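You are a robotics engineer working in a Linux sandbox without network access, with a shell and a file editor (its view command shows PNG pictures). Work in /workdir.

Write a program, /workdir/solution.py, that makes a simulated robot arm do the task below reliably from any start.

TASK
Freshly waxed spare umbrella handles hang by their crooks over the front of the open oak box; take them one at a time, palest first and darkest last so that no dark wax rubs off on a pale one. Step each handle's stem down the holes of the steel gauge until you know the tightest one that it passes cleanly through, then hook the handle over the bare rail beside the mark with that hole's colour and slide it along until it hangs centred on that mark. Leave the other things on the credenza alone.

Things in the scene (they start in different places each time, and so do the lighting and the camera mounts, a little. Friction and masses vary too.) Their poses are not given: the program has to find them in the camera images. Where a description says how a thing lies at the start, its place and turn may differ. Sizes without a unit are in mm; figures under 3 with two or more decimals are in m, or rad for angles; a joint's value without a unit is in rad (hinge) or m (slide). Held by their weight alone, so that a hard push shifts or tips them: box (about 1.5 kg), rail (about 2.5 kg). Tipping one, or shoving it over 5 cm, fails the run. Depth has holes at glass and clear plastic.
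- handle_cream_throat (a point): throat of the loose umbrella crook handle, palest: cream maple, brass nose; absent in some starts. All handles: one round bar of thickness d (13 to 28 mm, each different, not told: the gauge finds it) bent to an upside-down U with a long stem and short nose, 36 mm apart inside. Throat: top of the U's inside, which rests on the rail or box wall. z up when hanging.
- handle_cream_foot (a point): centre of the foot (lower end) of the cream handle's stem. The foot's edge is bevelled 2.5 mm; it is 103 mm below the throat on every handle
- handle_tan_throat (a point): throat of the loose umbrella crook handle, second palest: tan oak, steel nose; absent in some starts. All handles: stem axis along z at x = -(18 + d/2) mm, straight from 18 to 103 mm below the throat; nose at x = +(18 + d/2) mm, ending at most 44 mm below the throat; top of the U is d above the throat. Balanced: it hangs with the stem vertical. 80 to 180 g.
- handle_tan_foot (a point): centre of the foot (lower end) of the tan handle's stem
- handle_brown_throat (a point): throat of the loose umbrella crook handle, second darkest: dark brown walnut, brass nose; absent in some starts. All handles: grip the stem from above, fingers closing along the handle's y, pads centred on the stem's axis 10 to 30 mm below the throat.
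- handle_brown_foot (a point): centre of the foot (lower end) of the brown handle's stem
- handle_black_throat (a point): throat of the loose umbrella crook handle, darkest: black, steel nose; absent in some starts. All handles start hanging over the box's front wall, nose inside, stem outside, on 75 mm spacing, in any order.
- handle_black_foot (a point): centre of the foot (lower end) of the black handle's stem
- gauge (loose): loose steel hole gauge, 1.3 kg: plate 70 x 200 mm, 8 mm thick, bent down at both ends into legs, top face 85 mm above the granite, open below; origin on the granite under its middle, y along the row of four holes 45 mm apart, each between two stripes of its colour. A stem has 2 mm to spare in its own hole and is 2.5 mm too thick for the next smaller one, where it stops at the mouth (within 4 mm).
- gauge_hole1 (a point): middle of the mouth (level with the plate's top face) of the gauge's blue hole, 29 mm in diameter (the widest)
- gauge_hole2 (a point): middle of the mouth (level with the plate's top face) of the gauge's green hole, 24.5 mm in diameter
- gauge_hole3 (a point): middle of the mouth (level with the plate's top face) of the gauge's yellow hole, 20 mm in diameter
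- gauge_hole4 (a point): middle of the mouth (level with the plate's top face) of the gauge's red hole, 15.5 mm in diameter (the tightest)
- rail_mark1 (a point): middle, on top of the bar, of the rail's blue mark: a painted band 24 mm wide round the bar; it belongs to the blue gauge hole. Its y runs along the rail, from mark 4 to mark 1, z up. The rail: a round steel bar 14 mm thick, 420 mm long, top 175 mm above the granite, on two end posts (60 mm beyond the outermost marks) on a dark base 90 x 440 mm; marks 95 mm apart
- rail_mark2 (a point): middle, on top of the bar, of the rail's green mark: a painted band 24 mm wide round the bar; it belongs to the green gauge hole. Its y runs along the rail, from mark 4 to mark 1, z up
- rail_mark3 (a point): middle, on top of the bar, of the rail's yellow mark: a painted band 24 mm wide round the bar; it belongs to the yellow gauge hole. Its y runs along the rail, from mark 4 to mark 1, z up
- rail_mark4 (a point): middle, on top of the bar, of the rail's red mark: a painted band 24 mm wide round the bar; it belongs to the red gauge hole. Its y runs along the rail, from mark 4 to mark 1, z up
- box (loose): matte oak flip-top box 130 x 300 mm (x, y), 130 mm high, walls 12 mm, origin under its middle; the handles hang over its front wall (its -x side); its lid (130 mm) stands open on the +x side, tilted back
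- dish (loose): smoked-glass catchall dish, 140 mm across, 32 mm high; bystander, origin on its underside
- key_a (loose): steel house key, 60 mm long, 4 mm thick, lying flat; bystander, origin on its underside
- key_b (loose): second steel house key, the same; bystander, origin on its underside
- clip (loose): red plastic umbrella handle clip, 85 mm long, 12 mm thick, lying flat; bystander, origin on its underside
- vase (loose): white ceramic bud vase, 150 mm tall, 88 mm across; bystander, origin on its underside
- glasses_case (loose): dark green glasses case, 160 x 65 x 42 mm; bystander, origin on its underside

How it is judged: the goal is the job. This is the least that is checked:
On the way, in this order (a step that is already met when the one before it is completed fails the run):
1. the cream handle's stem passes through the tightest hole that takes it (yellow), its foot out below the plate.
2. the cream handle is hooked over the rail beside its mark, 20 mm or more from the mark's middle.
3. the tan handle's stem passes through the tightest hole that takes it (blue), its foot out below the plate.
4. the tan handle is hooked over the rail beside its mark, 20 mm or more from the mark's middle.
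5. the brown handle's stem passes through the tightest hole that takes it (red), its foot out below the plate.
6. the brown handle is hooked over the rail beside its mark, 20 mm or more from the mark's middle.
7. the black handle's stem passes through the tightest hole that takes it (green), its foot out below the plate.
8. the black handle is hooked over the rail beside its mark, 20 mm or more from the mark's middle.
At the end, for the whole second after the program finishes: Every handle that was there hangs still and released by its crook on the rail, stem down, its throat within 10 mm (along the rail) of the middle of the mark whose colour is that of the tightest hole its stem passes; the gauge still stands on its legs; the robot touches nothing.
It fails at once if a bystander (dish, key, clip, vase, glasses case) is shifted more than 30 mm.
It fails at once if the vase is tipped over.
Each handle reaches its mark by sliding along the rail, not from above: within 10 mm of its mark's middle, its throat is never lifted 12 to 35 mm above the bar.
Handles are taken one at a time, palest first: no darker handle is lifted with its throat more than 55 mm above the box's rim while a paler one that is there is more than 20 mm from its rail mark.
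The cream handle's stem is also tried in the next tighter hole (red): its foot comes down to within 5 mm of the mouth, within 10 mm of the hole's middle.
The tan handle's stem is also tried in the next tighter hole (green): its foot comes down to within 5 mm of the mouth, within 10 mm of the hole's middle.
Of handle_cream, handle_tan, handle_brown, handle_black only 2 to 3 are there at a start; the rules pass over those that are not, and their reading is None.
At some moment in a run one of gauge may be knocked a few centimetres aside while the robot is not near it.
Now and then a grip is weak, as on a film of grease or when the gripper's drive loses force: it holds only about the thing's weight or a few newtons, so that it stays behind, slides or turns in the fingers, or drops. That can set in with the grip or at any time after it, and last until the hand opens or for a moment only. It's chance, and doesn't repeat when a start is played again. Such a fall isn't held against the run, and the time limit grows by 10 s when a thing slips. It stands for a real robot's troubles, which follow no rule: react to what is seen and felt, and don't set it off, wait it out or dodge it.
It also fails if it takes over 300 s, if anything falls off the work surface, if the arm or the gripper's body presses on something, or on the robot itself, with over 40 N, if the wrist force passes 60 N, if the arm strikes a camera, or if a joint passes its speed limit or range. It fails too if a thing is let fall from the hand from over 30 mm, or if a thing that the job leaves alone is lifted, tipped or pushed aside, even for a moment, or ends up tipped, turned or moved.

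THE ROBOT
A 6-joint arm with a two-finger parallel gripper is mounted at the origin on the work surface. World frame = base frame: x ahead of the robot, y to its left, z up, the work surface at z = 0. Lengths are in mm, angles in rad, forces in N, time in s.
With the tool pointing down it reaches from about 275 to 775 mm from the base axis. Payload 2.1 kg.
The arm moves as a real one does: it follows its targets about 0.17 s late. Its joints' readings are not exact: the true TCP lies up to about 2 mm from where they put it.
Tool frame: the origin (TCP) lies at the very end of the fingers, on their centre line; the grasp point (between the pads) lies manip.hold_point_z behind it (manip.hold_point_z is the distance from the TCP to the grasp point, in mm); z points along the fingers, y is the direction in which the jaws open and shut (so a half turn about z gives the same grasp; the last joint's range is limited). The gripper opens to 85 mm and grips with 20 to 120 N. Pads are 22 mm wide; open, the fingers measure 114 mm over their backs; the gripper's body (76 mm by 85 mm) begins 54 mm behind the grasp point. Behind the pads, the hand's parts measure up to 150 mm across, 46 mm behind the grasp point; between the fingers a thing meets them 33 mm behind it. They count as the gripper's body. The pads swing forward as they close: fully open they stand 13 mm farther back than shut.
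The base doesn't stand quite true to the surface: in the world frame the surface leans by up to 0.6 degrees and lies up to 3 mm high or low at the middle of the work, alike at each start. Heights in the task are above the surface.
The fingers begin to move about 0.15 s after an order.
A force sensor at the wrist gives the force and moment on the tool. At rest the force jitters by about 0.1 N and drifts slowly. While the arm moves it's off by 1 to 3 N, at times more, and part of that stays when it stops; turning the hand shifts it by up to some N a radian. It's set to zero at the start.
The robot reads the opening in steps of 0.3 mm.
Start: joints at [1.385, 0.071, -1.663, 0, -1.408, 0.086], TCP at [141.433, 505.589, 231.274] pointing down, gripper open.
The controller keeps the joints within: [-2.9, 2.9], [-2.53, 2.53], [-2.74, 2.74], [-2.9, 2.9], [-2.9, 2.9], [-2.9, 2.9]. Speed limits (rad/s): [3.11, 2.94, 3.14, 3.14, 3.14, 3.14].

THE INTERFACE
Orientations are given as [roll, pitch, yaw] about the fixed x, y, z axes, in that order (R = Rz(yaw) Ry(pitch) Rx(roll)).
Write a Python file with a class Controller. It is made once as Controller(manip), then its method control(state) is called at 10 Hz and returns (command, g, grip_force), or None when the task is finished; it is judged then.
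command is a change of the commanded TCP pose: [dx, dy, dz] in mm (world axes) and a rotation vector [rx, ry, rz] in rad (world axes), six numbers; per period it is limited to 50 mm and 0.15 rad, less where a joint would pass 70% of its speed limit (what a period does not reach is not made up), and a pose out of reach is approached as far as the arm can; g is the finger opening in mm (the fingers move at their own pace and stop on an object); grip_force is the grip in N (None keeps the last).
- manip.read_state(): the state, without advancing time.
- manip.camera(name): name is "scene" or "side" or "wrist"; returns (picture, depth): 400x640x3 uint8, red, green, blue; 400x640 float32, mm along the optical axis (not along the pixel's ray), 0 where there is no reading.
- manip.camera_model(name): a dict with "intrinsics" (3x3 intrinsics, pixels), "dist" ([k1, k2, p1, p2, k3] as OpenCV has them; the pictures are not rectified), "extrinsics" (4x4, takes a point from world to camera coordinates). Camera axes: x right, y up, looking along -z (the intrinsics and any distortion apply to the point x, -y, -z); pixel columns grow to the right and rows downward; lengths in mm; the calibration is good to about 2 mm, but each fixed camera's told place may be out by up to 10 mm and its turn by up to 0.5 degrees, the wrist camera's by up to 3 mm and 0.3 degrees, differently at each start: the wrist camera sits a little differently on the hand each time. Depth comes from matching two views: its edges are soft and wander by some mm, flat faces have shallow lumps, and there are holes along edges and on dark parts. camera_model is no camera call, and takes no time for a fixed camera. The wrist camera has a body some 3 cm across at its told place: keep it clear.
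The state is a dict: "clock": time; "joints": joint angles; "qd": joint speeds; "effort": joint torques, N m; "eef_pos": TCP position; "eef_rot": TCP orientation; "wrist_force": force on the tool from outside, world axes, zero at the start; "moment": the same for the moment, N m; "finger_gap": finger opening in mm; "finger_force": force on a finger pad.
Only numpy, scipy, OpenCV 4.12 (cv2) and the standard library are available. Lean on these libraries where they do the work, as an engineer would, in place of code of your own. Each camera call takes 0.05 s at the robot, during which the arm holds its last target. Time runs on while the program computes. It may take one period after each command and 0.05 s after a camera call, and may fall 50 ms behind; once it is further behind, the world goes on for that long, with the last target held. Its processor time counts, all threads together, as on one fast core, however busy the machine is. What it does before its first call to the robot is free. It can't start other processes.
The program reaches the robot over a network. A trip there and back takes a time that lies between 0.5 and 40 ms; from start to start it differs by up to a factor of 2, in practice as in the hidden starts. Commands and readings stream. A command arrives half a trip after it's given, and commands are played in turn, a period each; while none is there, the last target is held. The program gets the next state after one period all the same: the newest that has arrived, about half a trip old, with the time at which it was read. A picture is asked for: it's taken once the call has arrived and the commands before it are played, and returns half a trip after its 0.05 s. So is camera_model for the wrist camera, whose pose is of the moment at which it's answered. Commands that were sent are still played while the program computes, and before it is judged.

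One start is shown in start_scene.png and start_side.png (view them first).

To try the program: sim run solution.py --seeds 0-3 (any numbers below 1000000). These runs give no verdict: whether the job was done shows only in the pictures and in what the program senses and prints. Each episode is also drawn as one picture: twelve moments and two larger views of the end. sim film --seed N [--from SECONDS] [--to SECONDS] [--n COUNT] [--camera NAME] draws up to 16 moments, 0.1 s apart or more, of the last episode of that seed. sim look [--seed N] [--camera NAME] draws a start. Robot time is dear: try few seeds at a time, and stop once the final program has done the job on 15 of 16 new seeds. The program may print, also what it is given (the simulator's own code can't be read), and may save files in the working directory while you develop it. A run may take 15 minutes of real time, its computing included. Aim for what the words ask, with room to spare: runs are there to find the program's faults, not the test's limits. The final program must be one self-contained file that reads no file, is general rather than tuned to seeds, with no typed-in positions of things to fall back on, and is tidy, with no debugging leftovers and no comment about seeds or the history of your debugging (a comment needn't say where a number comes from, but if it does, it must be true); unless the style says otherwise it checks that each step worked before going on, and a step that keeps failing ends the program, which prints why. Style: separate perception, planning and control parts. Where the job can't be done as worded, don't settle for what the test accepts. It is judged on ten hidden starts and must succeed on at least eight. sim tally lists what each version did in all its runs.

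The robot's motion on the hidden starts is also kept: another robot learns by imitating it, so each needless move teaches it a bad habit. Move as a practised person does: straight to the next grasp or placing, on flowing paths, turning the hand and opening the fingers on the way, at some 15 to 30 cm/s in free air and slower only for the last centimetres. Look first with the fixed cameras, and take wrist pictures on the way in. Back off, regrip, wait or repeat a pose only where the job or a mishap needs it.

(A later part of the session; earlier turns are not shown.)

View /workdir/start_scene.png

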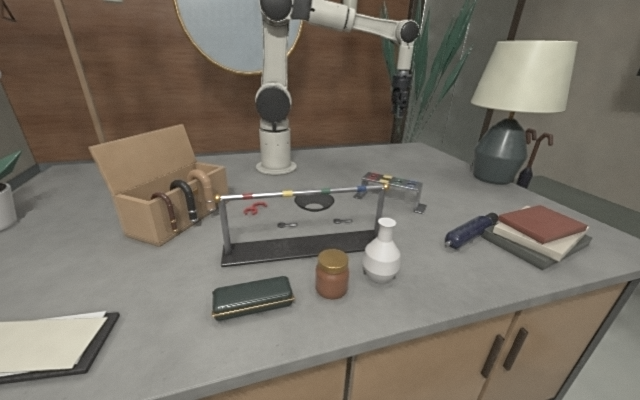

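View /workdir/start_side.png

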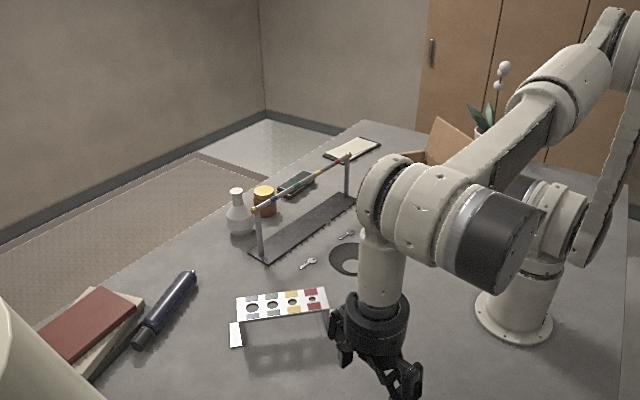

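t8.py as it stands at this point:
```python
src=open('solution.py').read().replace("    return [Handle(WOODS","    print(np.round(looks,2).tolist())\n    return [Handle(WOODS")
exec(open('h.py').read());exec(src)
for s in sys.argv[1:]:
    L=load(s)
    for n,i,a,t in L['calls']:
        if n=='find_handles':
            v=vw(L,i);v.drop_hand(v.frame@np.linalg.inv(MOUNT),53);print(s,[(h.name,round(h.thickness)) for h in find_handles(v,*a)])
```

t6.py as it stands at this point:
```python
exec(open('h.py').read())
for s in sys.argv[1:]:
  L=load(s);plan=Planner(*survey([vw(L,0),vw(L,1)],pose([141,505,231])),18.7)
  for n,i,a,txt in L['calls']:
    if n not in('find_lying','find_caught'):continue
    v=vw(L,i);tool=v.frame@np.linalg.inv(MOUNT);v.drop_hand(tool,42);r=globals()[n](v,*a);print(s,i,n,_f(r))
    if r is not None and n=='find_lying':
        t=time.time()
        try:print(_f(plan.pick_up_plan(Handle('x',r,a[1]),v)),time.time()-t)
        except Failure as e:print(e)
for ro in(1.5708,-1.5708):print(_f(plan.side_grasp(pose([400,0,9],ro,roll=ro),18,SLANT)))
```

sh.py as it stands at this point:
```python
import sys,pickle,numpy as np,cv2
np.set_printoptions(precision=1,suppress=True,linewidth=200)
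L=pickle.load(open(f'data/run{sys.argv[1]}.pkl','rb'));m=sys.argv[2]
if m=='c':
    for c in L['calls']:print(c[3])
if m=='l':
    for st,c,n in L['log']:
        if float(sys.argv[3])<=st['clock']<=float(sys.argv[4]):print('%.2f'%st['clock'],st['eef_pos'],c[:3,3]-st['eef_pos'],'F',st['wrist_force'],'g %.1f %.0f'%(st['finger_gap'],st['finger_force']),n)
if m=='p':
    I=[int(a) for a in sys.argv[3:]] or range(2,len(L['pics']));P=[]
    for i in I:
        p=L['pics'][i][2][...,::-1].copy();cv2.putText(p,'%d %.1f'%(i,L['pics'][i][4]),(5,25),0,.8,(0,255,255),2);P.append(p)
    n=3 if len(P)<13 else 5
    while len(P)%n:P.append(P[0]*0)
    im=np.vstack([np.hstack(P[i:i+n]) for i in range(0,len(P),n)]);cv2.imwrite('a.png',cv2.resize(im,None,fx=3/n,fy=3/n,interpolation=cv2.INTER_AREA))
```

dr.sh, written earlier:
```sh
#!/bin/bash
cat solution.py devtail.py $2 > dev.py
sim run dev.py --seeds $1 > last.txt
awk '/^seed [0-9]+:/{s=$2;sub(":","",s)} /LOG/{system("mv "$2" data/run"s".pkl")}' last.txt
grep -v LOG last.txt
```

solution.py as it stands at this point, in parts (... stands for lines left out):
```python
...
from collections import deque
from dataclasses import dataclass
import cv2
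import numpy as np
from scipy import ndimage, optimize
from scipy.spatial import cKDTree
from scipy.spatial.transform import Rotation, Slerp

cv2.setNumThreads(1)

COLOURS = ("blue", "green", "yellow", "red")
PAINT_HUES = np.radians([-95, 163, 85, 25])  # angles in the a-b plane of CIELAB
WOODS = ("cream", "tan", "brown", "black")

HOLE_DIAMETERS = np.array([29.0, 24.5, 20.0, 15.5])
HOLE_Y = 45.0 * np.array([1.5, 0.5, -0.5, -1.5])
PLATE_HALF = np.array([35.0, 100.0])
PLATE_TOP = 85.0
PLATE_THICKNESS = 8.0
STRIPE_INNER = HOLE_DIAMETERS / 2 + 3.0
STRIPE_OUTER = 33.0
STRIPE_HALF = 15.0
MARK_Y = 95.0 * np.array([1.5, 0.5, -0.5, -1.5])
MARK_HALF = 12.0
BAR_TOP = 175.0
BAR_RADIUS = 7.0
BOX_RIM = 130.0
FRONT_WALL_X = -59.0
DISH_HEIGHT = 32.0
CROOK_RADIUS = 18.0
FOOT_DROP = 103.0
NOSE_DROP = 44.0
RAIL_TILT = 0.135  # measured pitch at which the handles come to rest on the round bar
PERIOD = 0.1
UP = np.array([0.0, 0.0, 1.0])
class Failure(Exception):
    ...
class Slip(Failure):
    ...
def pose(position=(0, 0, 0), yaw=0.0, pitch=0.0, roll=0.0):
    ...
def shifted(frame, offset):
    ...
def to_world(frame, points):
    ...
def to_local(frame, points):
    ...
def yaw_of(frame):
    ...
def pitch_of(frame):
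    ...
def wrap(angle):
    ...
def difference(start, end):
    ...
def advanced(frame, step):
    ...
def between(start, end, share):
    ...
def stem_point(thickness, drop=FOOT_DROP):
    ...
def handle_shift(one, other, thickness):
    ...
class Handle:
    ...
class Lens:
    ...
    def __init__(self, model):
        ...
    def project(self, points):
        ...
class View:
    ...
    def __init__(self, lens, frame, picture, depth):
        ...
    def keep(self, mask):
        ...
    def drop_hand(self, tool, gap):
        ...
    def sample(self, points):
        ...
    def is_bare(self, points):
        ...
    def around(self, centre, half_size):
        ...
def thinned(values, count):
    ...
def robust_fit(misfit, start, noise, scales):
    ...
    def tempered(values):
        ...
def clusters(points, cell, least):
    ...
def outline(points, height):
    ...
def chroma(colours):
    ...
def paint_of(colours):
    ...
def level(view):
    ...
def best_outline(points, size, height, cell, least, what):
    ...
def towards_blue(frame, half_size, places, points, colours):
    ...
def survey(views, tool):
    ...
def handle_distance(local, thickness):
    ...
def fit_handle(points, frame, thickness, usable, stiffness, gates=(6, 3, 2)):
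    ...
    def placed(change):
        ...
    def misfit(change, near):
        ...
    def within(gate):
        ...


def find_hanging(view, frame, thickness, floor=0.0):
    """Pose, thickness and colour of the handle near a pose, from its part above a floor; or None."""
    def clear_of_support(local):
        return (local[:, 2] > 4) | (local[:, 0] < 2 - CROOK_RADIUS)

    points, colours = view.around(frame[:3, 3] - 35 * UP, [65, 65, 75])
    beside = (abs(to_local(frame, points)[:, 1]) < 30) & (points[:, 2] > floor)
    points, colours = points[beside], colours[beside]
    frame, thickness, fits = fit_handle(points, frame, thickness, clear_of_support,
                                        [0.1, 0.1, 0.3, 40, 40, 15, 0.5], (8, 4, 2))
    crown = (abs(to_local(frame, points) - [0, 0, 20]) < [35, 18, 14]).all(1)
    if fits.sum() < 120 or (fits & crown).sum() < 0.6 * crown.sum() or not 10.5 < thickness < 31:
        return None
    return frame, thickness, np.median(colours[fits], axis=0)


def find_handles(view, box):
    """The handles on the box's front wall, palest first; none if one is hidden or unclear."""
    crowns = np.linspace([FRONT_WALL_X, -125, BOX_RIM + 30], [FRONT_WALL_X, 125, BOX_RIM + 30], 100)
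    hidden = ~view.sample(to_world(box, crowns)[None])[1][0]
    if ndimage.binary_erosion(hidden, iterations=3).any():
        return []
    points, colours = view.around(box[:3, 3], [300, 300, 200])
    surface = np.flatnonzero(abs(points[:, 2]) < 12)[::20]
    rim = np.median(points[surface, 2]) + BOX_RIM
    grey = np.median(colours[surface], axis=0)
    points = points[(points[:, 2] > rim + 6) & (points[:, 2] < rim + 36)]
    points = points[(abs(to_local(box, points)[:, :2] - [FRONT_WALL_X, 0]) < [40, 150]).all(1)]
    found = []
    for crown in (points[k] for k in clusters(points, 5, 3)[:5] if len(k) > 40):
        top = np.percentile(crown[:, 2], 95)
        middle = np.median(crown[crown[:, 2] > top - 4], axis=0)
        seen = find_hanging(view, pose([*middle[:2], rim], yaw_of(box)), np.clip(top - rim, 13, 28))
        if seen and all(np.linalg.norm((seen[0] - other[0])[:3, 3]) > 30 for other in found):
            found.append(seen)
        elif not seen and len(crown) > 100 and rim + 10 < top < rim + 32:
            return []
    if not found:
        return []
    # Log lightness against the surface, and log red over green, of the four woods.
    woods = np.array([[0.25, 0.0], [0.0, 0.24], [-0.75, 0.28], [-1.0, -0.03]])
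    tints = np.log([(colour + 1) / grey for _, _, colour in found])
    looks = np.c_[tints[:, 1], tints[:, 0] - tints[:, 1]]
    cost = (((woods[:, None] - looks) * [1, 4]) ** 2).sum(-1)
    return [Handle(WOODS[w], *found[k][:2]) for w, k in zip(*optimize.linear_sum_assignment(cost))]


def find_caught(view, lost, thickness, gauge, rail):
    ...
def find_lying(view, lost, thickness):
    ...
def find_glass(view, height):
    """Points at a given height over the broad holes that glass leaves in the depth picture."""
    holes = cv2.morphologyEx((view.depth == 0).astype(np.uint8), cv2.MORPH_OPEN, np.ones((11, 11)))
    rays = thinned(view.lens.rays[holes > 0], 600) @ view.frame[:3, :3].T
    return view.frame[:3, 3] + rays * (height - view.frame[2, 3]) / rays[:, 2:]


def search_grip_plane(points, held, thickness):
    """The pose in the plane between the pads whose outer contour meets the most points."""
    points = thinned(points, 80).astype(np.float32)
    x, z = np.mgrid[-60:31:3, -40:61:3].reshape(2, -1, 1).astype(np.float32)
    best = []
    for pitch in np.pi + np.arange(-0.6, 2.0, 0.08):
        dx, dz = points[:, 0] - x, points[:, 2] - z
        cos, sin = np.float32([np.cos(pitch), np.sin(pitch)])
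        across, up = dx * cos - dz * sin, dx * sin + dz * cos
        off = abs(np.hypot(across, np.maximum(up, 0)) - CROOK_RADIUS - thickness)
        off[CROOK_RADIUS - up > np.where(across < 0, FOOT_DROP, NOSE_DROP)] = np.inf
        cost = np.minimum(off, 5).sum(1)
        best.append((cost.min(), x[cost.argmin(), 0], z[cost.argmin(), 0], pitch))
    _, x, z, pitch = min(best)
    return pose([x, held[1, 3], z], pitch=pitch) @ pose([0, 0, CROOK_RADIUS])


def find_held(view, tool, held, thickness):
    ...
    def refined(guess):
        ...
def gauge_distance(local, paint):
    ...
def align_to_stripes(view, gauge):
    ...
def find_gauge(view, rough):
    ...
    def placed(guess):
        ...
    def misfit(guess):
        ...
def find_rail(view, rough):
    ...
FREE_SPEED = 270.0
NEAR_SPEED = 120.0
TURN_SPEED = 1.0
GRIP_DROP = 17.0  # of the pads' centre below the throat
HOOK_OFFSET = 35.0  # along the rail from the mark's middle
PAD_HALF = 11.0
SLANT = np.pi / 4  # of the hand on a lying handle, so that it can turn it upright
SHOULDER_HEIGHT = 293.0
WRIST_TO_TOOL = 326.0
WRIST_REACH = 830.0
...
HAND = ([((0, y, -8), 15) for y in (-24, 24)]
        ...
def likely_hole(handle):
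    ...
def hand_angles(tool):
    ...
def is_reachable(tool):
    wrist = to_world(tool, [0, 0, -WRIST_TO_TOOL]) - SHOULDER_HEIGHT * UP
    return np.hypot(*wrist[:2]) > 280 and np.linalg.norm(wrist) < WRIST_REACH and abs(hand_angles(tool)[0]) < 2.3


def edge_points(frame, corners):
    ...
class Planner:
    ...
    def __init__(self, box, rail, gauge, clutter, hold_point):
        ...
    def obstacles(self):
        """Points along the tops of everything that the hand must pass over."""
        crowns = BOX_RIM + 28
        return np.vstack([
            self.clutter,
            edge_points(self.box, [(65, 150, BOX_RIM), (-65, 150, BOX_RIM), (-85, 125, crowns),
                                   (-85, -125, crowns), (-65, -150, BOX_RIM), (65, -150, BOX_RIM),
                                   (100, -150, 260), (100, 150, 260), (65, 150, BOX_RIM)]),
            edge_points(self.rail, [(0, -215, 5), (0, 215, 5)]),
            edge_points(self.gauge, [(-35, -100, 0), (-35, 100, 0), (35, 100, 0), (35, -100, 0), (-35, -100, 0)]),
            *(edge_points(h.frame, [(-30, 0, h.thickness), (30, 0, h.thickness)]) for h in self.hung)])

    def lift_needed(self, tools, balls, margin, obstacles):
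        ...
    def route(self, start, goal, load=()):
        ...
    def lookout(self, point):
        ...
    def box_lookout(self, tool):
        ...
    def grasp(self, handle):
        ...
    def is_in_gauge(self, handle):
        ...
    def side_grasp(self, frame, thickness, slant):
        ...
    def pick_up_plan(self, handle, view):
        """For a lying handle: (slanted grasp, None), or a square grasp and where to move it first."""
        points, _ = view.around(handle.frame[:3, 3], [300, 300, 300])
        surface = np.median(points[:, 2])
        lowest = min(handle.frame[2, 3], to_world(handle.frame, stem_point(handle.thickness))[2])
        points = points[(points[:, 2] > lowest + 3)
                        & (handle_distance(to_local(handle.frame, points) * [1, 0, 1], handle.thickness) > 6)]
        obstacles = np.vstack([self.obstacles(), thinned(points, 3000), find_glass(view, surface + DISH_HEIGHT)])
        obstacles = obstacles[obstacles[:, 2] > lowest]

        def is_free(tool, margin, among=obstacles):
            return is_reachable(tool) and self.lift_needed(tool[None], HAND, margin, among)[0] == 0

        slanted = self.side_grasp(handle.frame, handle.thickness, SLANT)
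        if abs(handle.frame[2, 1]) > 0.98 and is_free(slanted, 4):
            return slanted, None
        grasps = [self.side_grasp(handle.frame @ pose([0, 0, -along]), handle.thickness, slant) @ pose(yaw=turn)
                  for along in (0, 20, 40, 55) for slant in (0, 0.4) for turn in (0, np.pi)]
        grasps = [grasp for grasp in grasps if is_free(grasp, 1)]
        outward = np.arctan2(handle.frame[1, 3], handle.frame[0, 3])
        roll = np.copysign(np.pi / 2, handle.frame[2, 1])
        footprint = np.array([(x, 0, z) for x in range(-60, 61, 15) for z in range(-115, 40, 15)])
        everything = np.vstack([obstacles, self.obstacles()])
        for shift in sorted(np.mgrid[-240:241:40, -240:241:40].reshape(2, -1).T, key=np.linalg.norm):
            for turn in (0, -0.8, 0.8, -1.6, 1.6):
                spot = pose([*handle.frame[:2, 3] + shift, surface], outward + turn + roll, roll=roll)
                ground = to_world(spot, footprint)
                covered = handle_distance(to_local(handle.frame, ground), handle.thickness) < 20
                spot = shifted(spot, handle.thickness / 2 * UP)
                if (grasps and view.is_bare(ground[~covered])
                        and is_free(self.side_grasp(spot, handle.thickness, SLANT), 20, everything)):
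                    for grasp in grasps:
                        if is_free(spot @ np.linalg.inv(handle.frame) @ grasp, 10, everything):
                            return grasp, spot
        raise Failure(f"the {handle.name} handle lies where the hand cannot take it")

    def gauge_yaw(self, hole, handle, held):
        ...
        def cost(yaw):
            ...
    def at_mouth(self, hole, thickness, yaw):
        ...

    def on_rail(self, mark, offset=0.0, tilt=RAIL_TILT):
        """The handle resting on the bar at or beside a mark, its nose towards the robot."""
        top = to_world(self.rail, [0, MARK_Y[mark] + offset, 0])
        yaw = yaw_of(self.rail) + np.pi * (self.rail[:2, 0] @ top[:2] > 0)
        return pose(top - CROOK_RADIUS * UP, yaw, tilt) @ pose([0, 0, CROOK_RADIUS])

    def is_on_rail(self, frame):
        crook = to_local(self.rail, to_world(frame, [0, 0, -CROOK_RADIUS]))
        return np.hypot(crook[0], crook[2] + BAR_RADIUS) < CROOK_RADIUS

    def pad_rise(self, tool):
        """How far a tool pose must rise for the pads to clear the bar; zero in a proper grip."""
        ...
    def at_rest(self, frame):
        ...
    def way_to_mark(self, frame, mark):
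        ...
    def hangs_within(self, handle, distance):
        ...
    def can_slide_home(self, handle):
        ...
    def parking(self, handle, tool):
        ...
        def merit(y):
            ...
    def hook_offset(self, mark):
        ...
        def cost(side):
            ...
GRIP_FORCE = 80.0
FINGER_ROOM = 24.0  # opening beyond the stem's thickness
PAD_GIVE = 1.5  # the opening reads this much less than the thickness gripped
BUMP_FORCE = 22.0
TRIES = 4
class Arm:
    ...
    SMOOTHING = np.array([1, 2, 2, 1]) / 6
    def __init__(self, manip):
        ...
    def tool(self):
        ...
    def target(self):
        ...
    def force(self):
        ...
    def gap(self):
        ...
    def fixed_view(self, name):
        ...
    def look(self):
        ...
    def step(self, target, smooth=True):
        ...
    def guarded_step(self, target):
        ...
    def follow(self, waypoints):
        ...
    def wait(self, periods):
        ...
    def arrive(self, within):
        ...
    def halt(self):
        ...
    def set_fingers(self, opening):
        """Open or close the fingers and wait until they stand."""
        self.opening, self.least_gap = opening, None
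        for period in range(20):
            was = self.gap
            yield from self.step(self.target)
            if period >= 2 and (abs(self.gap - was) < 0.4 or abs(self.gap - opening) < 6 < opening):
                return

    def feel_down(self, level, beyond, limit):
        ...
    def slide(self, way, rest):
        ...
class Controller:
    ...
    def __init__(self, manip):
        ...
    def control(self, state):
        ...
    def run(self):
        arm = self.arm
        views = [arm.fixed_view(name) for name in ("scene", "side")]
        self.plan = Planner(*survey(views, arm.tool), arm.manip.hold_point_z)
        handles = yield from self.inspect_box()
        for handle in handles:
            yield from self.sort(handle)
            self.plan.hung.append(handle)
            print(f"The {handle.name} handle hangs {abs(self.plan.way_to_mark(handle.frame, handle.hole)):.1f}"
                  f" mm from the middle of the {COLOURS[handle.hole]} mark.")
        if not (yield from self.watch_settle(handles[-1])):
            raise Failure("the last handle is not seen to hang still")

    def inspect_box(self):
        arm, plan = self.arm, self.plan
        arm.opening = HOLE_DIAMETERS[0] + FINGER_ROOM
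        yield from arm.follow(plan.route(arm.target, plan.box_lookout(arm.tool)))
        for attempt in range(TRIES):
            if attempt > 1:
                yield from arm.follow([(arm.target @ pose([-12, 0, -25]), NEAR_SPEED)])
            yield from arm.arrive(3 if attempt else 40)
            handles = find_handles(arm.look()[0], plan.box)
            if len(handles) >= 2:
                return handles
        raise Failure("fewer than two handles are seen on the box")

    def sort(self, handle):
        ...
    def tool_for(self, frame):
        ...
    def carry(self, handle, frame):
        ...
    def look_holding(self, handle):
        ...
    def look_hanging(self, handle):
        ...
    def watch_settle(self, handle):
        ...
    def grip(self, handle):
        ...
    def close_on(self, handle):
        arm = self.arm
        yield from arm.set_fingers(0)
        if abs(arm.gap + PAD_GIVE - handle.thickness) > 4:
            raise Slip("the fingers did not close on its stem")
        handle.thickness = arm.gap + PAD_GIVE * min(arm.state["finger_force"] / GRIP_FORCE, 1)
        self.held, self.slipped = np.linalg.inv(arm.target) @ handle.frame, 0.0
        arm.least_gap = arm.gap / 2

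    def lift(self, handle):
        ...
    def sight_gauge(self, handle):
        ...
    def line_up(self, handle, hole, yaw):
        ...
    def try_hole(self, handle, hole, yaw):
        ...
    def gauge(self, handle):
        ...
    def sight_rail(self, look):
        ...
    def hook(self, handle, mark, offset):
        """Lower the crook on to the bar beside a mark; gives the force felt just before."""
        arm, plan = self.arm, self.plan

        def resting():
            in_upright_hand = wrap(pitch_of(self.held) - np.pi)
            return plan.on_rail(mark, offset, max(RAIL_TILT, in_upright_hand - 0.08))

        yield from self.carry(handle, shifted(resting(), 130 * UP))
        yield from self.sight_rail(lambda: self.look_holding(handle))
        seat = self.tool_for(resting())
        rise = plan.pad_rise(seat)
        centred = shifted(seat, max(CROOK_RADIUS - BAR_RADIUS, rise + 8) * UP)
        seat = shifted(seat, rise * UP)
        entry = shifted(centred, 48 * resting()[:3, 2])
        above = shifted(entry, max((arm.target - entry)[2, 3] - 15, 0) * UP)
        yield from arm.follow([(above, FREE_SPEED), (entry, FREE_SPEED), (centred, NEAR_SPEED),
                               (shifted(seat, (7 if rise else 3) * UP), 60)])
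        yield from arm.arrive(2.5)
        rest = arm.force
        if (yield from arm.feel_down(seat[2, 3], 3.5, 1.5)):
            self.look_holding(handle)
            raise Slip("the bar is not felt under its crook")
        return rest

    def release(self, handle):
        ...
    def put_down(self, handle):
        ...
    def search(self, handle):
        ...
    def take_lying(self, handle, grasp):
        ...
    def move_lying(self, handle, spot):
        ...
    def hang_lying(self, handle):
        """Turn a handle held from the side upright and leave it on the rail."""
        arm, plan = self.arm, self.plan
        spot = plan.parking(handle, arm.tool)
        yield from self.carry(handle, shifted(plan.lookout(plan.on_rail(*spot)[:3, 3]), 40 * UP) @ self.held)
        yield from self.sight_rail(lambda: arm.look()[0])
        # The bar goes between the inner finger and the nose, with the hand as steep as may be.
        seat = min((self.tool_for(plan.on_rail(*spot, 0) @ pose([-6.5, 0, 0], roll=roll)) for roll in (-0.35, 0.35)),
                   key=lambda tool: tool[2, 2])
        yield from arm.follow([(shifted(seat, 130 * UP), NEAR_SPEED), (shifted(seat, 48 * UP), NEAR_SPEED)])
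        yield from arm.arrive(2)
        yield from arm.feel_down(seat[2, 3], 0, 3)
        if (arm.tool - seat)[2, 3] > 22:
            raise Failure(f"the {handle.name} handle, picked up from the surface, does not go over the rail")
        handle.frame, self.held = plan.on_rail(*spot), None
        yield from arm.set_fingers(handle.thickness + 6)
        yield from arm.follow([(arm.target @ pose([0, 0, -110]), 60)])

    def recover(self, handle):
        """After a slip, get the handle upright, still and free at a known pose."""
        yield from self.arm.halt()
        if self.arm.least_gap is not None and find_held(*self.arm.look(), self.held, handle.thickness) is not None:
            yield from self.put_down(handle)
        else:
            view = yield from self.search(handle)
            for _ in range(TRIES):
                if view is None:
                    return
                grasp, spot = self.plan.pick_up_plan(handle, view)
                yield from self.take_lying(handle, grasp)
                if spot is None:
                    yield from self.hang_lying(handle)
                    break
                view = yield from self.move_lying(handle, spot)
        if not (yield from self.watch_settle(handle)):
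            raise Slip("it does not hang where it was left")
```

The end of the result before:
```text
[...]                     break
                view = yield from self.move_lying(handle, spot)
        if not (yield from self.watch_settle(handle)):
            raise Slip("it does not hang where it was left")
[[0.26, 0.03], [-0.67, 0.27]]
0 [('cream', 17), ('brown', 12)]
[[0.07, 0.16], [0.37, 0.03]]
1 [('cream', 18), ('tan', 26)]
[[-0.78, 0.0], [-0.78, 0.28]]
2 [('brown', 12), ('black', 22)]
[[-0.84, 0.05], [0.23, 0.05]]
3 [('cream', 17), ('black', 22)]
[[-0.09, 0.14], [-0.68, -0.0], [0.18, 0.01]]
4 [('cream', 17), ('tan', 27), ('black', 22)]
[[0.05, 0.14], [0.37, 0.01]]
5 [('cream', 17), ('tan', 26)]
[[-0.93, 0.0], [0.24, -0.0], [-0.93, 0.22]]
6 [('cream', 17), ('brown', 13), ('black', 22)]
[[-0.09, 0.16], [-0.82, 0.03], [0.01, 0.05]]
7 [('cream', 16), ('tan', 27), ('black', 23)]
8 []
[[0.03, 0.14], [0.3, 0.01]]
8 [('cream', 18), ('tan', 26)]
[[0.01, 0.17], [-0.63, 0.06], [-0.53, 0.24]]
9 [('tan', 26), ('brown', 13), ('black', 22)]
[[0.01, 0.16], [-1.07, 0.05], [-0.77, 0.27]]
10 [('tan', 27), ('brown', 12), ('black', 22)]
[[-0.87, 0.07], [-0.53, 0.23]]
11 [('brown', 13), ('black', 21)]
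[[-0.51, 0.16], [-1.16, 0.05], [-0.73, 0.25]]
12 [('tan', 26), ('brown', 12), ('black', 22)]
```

```bash
cd /workdir; cat edh.py - > ed7.py <<'E'
rep('"""Pose, thickness and colour of the handle near','"""Pose and thickness of the handle near')
rep("    points, colours = view.around(frame[:3, 3] - 35 * UP","    points, _ = view.around(frame[:3, 3] - 35 * UP")
rep('''    beside = (abs(to_local(frame, points)[:, 1]) < 30) & (points[:, 2] > floor)
    points, colours = points[beside], colours[beside]
''','''    points = points[(abs(to_local(frame, points)[:, 1]) < 30) & (points[:, 2] > floor)]
''')
rep('''    return frame, thickness, np.median(colours[fits], axis=0)
''','''    return frame, thickness


def wood_look(view, frame):
    """Log lightness and redness of a handle's crown against the box's rim, which shares its light."""
    points, colours = view.around(frame[:3, 3], [50, 50, 35])
    x, y, z = to_local(frame, points).T
    crown, rim = (abs(x) < 20) & (abs(y) < 10) & (z > 6), (abs(x) < 6) & (abs(y) > 15) & (abs(z) < 5)
    red, green, _ = np.log((np.median(colours[crown], axis=0) + 1) / (np.median(colours[rim], axis=0) + 1))
    return green, red - green
''')
rep('''    points, colours = view.around(box[:3, 3], [300, 300, 200])
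    surface = np.flatnonzero(abs(points[:, 2]) < 12)[::20]
    rim = np.median(points[surface, 2]) + BOX_RIM
    grey = np.median(colours[surface], axis=0)
''','''    points, _ = view.around(box[:3, 3], [300, 300, 200])
    rim = np.median(points[abs(points[:, 2]) < 12, 2][::20]) + BOX_RIM
''')
cut("    # Log lightness against","    return [Handle(WOODS",'''    looks = np.array([wood_look(view, frame) for frame, _ in found])
    cost = (((WOOD_LOOKS[:, None] - looks) * [1, 5]) ** 2).sum(-1)
''')
rep("*found[k][:2])","*found[k])")
rep('''"brown", "black")
''','''"brown", "black")
WOOD_LOOKS = np.array([[0.2, -0.1], [-0.1, 0.0], [-0.75, 0.1], [-0.9, -0.1]])  # see wood_look
''')
rep('''    return np.hypot(*wrist[:2]) > 280 and np.linalg.norm(wrist) < WRIST_REACH and abs(hand_angles(tool)[0]) < 2.3''','''    return (np.hypot(*wrist[:2]) > 280 and np.linalg.norm(wrist) < WRIST_REACH
            and abs(hand_angles(tool)[0]) < 2.3)''')
rep("(35, 100, 0), (35, -100, 0), (-35, -100, 0)]),","(35, 100, 0), (35, -100, 0),\n                                     (-35, -100, 0)]),")
rep("        obstacles = np.vstack([self.obstacles(), thinned(points, 3000), find_glass(view, surface + DISH_HEIGHT)])\n","        obstacles = np.vstack([self.obstacles(), litter])\n")
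cut("        points, _ = view.around(handle.frame[:3, 3], [300","        obstacles = np.vstack([self.obstacles(), litter",'''        surface, litter = find_litter(view, handle)
        lowest = min(handle.frame[2, 3], to_world(handle.frame, stem_point(handle.thickness))[2])
''')
rep("obstacles[obstacles[:, 2] > lowest]","obstacles[obstacles[:, 2] > lowest + 3]")
rep("def search_grip_plane",'''def find_litter(view, handle):
    """Height of the surface around a lying handle, and points on the other things there."""
    points, _ = view.around(handle.frame[:3, 3], [300, 300, 300])
    surface = np.median(points[:, 2])
    points = points[points[:, 2] > surface + 8]
    points = points[handle_distance(to_local(handle.frame, points) * [1, 0, 1], handle.thickness) > 6]
    return surface, np.vstack([thinned(points, 3000), find_glass(view, surface + DISH_HEIGHT)])


def search_grip_plane''')
cut("        # The bar goes between","        yield from arm.follow([(shifted(seat, 130",'''        seat = plan.side_seat(*spot, self.held)
''')
rep('''    def is_on_rail''','''    def side_seat(self, mark, offset, held):
        """The steepest tool pose that puts the bar between inner finger and nose in a side grasp."""
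        frames = [self.on_rail(mark, offset, 0) @ pose([-6.5, 0, 0], roll=roll) for roll in (-0.35, 0.35)]
        return min((frame @ np.linalg.inv(held) for frame in frames), key=lambda tool: tool[2, 2])

    def is_on_rail''')
rep('''        yield from self.arm.halt()
        if self.arm.least_gap is not None and find_held(*self.arm.look(),''','''        arm = self.arm
        yield from arm.halt()
        if arm.least_gap is not None and find_held(*arm.look(),''')
rep("wait until they stand.","wait until they stand or are nearly there.")
rep("abs(self.gap - opening) < 6 < opening","abs(self.gap - opening) < 6")
rep("seat[2, 3], 3.5, 1.5","seat[2, 3], 3.5, 2")
rep('''            print(f"The {handle.name} handle hangs {abs(self.plan.way_to_mark(handle.frame, handle.hole)):.1f}"
                  f" mm from the middle of the {COLOURS[handle.hole]} mark.")''','''            miss = abs(self.plan.way_to_mark(handle.frame, handle.hole))
            print(f"The {handle.name} handle hangs {miss:.1f} mm from the {COLOURS[handle.hole]} mark's middle.")''')
rep("fewer than two handles are seen on the box","the handles on the box cannot be made out")
open('solution.py','w').write(s)
E
python3 ed7.py; python3 t8.py 0 1 2 3 4 5 6 7 8 9 10 11 12; python3 t6.py 5
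```

```text
[[0.23, -0.11], [-0.8, 0.18]]
0 [('cream', 17), ('brown', 12)]
[[-0.07, 0.02], [0.21, -0.09]]
1 [('cream', 18), ('tan', 26)]
[[-0.9, -0.11], [-0.72, 0.12]]
2 [('brown', 12), ('black', 22)]
[[-0.96, -0.11], [0.18, -0.1]]
3 [('cream', 17), ('black', 22)]
[[-0.1, 0.03], [-0.76, -0.09], [0.2, -0.11]]
4 [('cream', 17), ('tan', 27), ('black', 22)]
[[-0.1, 0.03], [0.27, -0.11]]
5 [('cream', 17), ('tan', 26)]
[[-0.89, -0.12], [0.2, -0.11], [-0.69, 0.13]]
6 [('cream', 17), ('brown', 13), ('black', 22)]
[[-0.12, 0.04], [-0.92, -0.09], [0.06, -0.1]]
7 [('cream', 16), ('tan', 27), ('black', 23)]
8 []
[[-0.09, 0.03], [0.21, -0.1]]
8 [('cream', 18), ('tan', 26)]
[[-0.1, 0.04], [-0.78, -0.05], [-0.66, 0.12]]
9 [('tan', 26), ('brown', 13), ('black', 22)]
[[-0.02, 0.03], [-0.88, -0.12], [-0.69, 0.14]]
10 [('tan', 27), ('brown', 12), ('black', 22)]
[[-0.87, -0.1], [-0.69, 0.13]]
11 [('brown', 13), ('black', 21)]
[[-0.2, 0.04], [-0.96, -0.1], [-0.7, 0.14]]
12 [('tan', 26), ('brown', 12), ('black', 22)]
5 17 find_caught None
5 17 find_lying [618.6 203.9  13.8  90.3   0.5   3.4]
([585.3 233.4   7.5 179.5   0.3 -86.6], [ 578.6  283.9   16.    90.     0.  -160.1]) 0.043657779693603516
5 18 find_caught None
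5 18 find_lying [ 580.7  283.8   15.1   89.4   -0.1 -160.7]
([ 622.9  257.4   15.9 -179.8   44.4  109.4], None) 0.013360261917114258
[365.2 -27.   12.3 180.   45.    0. ]
[365.2  27.   12.3 180.   45.   -0. ]
```

```bash
cd /workdir; sed -i 's/\[-0.1, 0.0\], \[-0.75, 0.1\]/[-0.1, 0.03], [-0.7, 0.13]/' solution.py; cat > events.txt <<'E'
{1:[(1,'gauge/carry',8,1.38,999)],
 3:[(1,'gauge/carry',10,1.45,999)],
 5:[(1,'try_hole/follow',1,1.47,999)]}
E
./dr.sh 1,3,5 inj.py; for s in 1 3 5; do echo == $s; python3 sh.py $s c| cut -c1-100 | tail -n +17|grep -v hanging; done
```

```text
seed 1: ran (41.32 s, 0.29 s of it while the program computed)
  peaks (forces smoothed over 0.04 s; joint_speed as a share of its limit): {'wrist_N': 10.34, 'joint_speed': 0.35}
  printed:
    The cream handle passes the yellow hole.
    The cream handle stops at the red hole.
    The cream handle hangs 0.8 mm from the yellow mark's middle.
    INJECT (1, 'gauge/carry', 8, 1.38, 999) 25.2
    The tan handle passes the blue hole.
    The tan handle stops at the green hole.
    The tan handle hangs 1.0 mm from the blue mark's middle.
seed 3: ran (42.56 s, 0.44 s of it while the program computed)
  peaks (forces smoothed over 0.04 s; joint_speed as a share of its limit): {'wrist_N': 8.04, 'joint_speed': 0.26}
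  printed:
    The cream handle passes the yellow hole.
    The cream handle stops at the red hole.
    The cream handle hangs 0.4 mm from the yellow mark's middle.
    INJECT (1, 'gauge/carry', 10, 1.45, 999) 25.1
    The black handle passes the green hole.
    The black handle stops at the yellow hole.
    The black handle hangs 1.3 mm from the green mark's middle.
seed 5: ran (116.67 s, 1.88 s of it while the program computed)
  peaks (forces smoothed over 0.04 s; joint_speed as a share of its limit): {'wrist_N': 11.77, 'joint_speed': 0.36}
  printed:
    The cream handle passes the yellow hole.
    The cream handle stops at the red hole.
    The cream handle hangs 0.4 mm from the yellow mark's middle.
    INJECT (1, 'try_hole/follow', 1, 1.47, 999) 29.0
    The tan handle needs a new grip: it is not seen in the fingers.
    The tan handle needs a new grip: it is not where it was seen.
    The tan handle needs a new grip: it is not where it was seen.
    The tan handle needs a new grip: it is not where it was seen.
    The tan handle passes the blue hole.
    The tan handle stops at the green hole.
    The tan handle hangs 0.0 mm from the blue mark's middle.
seed 1 drawn, picture: /workdir/pics/film_33_1.png
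seed 3 drawn, picture: /workdir/pics/film_33_3.png
seed 5 drawn, picture: /workdir/pics/film_33_5.png
3 run
== 1
24.5 #12 find_held 15ms [ -34.3   -2.1  -29.3 -180.    -7.5  180. ]
26.4 #13 find_held 11ms [ -34.3   -2.1  -29.5 -179.9   -7.6  180. ]
26.4 #13 find_gauge 32ms [ 386.6  286.6   89.7    0.     0.  -119.6]
27.3 #14 find_held 8ms [ -34.3   -2.1  -29.5 -179.8   -7.6  179.9]
27.3 #14 find_gauge 27ms [ 386.3  286.6   89.8    0.     0.  -119.4]
29.6 #15 find_held 12ms [-34.3  -2.1 -29.5 179.9  -7.7 179.9]
32.4 #16 find_held 11ms [ -34.2   -2.1  -29.7 -179.8   -7.1  179.9]
34.2 #17 find_held 15ms [-34.3  -2.1 -29.3 180.   -7.7 179.9]
34.2 #17 find_rail 8ms [623.8 112.2 176.5   0.3   0.   -3.5]
== 3
24.2 #12 find_held 20ms [-31.3   0.2 -30.4 179.4  -7.  180. ]
26.5 #13 find_held 12ms [ -31.2    0.2  -30.4  179.5   -7.  -180. ]
26.5 #13 find_gauge 47ms [393.  314.3  89.6   0.    0.   60.8]
27.4 #14 find_held 11ms [ -31.2    0.5  -30.4  179.2   -7.  -180. ]
27.4 #14 find_gauge 39ms [392.6 314.9  89.5   0.    0.   60.8]
29.9 #15 find_held 12ms [ -31.6    0.3  -30.6  179.6   -7.4 -180. ]
32.5 #16 find_held 11ms [ -31.5    0.3  -30.6  179.4   -7.4 -180. ]
34.5 #17 find_held 15ms [ -31.3    0.3  -30.3  179.4   -7.4 -179.9]
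34.5 #17 find_rail 8ms [656.6  43.5 176.1   0.5   0.    3.2]
== 5
Traceback (most recent call last):
  File "/workdir/sh.py", line 3, in <module>
    L=pickle.load(open(f'data/run{sys.argv[1]}.pkl','rb'));m=sys.argv[2]
ModuleNotFoundError: No module named 'program'
```

```bash
cd /workdir; echo "class Handle: pass" > program.py; python3 sh.py 5 c| cut -c1-110 | tail -n +22 | head -70; python3 sh.py 5 p 16 17 18 19 20 22 28 30 31 40 41 42; rm program.py
```

View /workdir/a.png

```text
31.4 #15 find_held 66ms None
31.6 #16 find_held 83ms None
33.9 #17 find_hanging 4ms None
33.9 #17 find_caught 4ms None
33.9 #17 find_lying 693ms None
35.4 #18 find_hanging 3ms None
35.4 #18 find_caught 0ms None
35.4 #18 find_lying 503ms None
37.0 #19 find_hanging 4ms None
37.0 #19 find_caught 0ms None
37.0 #19 find_lying 504ms [327.2 430.6  17.6 -89.9  -0.4 162.6]
37.0 #19 find_glass 3ms (600, 3)
37.0 #19 find_litter 11ms (4.3, (3600, 3))
50.5 #20 find_hanging 23ms ([331.4 430.3  16.8 -90.6   0.1 -84.2], 28.1)
53.5 #21 find_hanging 27ms None
54.0 #22 find_hanging 24ms None
54.2 #23 find_hanging 24ms None
54.4 #24 find_hanging 20ms None
54.5 #25 find_hanging 16ms None
54.7 #26 find_hanging 27ms None
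54.9 #27 find_hanging 28ms None
55.0 #28 find_hanging 24ms None
55.2 #29 find_hanging 24ms None
59.4 #30 find_hanging 20ms ([330.7 429.2  15.5 -90.5   0.1 -84.3], 30.2)
62.4 #31 find_hanging 12ms None
63.0 #32 find_hanging 20ms None
63.1 #33 find_hanging 20ms None
63.3 #34 find_hanging 19ms None
63.5 #35 find_hanging 27ms None
63.6 #36 find_hanging 16ms None
63.8 #37 find_hanging 27ms None
63.9 #38 find_hanging 28ms None
64.1 #39 find_hanging 28ms None
68.4 #40 find_hanging 16ms ([331.1 429.6  16.  -90.8   0.  -84.3], 29.4)
71.1 #41 find_hanging 23ms None
71.7 #42 find_hanging 20ms None
71.9 #43 find_hanging 15ms None
72.0 #44 find_hanging 35ms None
72.2 #45 find_hanging 28ms None
72.3 #46 find_hanging 16ms None
72.5 #47 find_hanging 20ms None
72.7 #48 find_hanging 24ms None
72.8 #49 find_hanging 16ms None
76.8 #50 find_hanging 16ms None
76.8 #50 find_caught 0ms None
76.8 #50 find_lying 435ms [333.1 430.   18.1 -90.6   0.1 -86.3]
76.8 #50 find_glass 0ms (600, 3)
76.8 #50 find_litter 7ms (4.8, (3600, 3))
84.2 #51 find_rail 8ms [683.  -46.8 173.3   0.4  -0.    4.8]
95.9 #52 find_hanging 8ms ([669.9  51.  175.5   0.5   5.4 178.1], 26.4)
96.0 #53 find_hanging 11ms ([670.8  51.1 175.7  -0.7   3.7 177.6], 26.4)
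96.2 #54 find_hanging 7ms ([671.   51.1 175.7   0.4   3.  177.7], 26.4)
96.4 #55 find_hanging 7ms ([670.8  51.1 175.5  -0.3   3.1 177.9], 26.4)
96.5 #56 find_hanging 12ms ([671.1  51.  175.6  -0.3   2.6 177.7], 26.4)
96.7 #57 find_hanging 7ms ([670.9  51.2 176.   -0.6   3.  177.9], 26.2)
98.7 #58 find_hanging 11ms ([675.1  52.9 174.1  -0.4   0.6 177.4], 26.9)
100.6 #59 find_held 7ms [ -33.     0.7  -30.2 -179.9   -8.3 -180. ]
102.4 #60 find_held 7ms [ -33.2    0.8  -30.3 -179.9   -8.4 -180. ]
102.4 #60 find_gauge 27ms [448.6 223.1  87.    0.    0.   33.6]
103.2 #61 find_held 7ms [ -33.     0.7  -30.3 -179.8   -8.2  180. ]
103.2 #61 find_gauge 23ms [447.3 223.1  86.7   0.    0.   33.6]
105.6 #62 find_held 8ms [-33.3   0.8 -30.2 179.9  -8.7 180. ]
108.3 #63 find_held 11ms [ -33.1    0.7  -30.2 -179.9   -8.6  180. ]
110.2 #64 find_held 8ms [ -33.2    0.7  -30.2 -180.    -8.4  180. ]
110.2 #64 find_rail 8ms [683.2 -46.5 173.7   0.4  -0.    4.8]
114.4 #65 find_hanging 11ms ([ 669.3   95.3  173.8   -0.1    8.8 -175. ], 26.7)
115.0 #66 find_hanging 8ms ([ 669.3   95.2  174.3    0.2    8.2 -174.4], 27.0)
115.1 #67 find_hanging 7ms ([ 669.2   95.3  174.1    0.5    8.  -175. ], 27.2)
115.3 #68 find_hanging 7ms ([ 669.4   95.2  174.1    0.2    7.8 -174.8], 27.3)
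```

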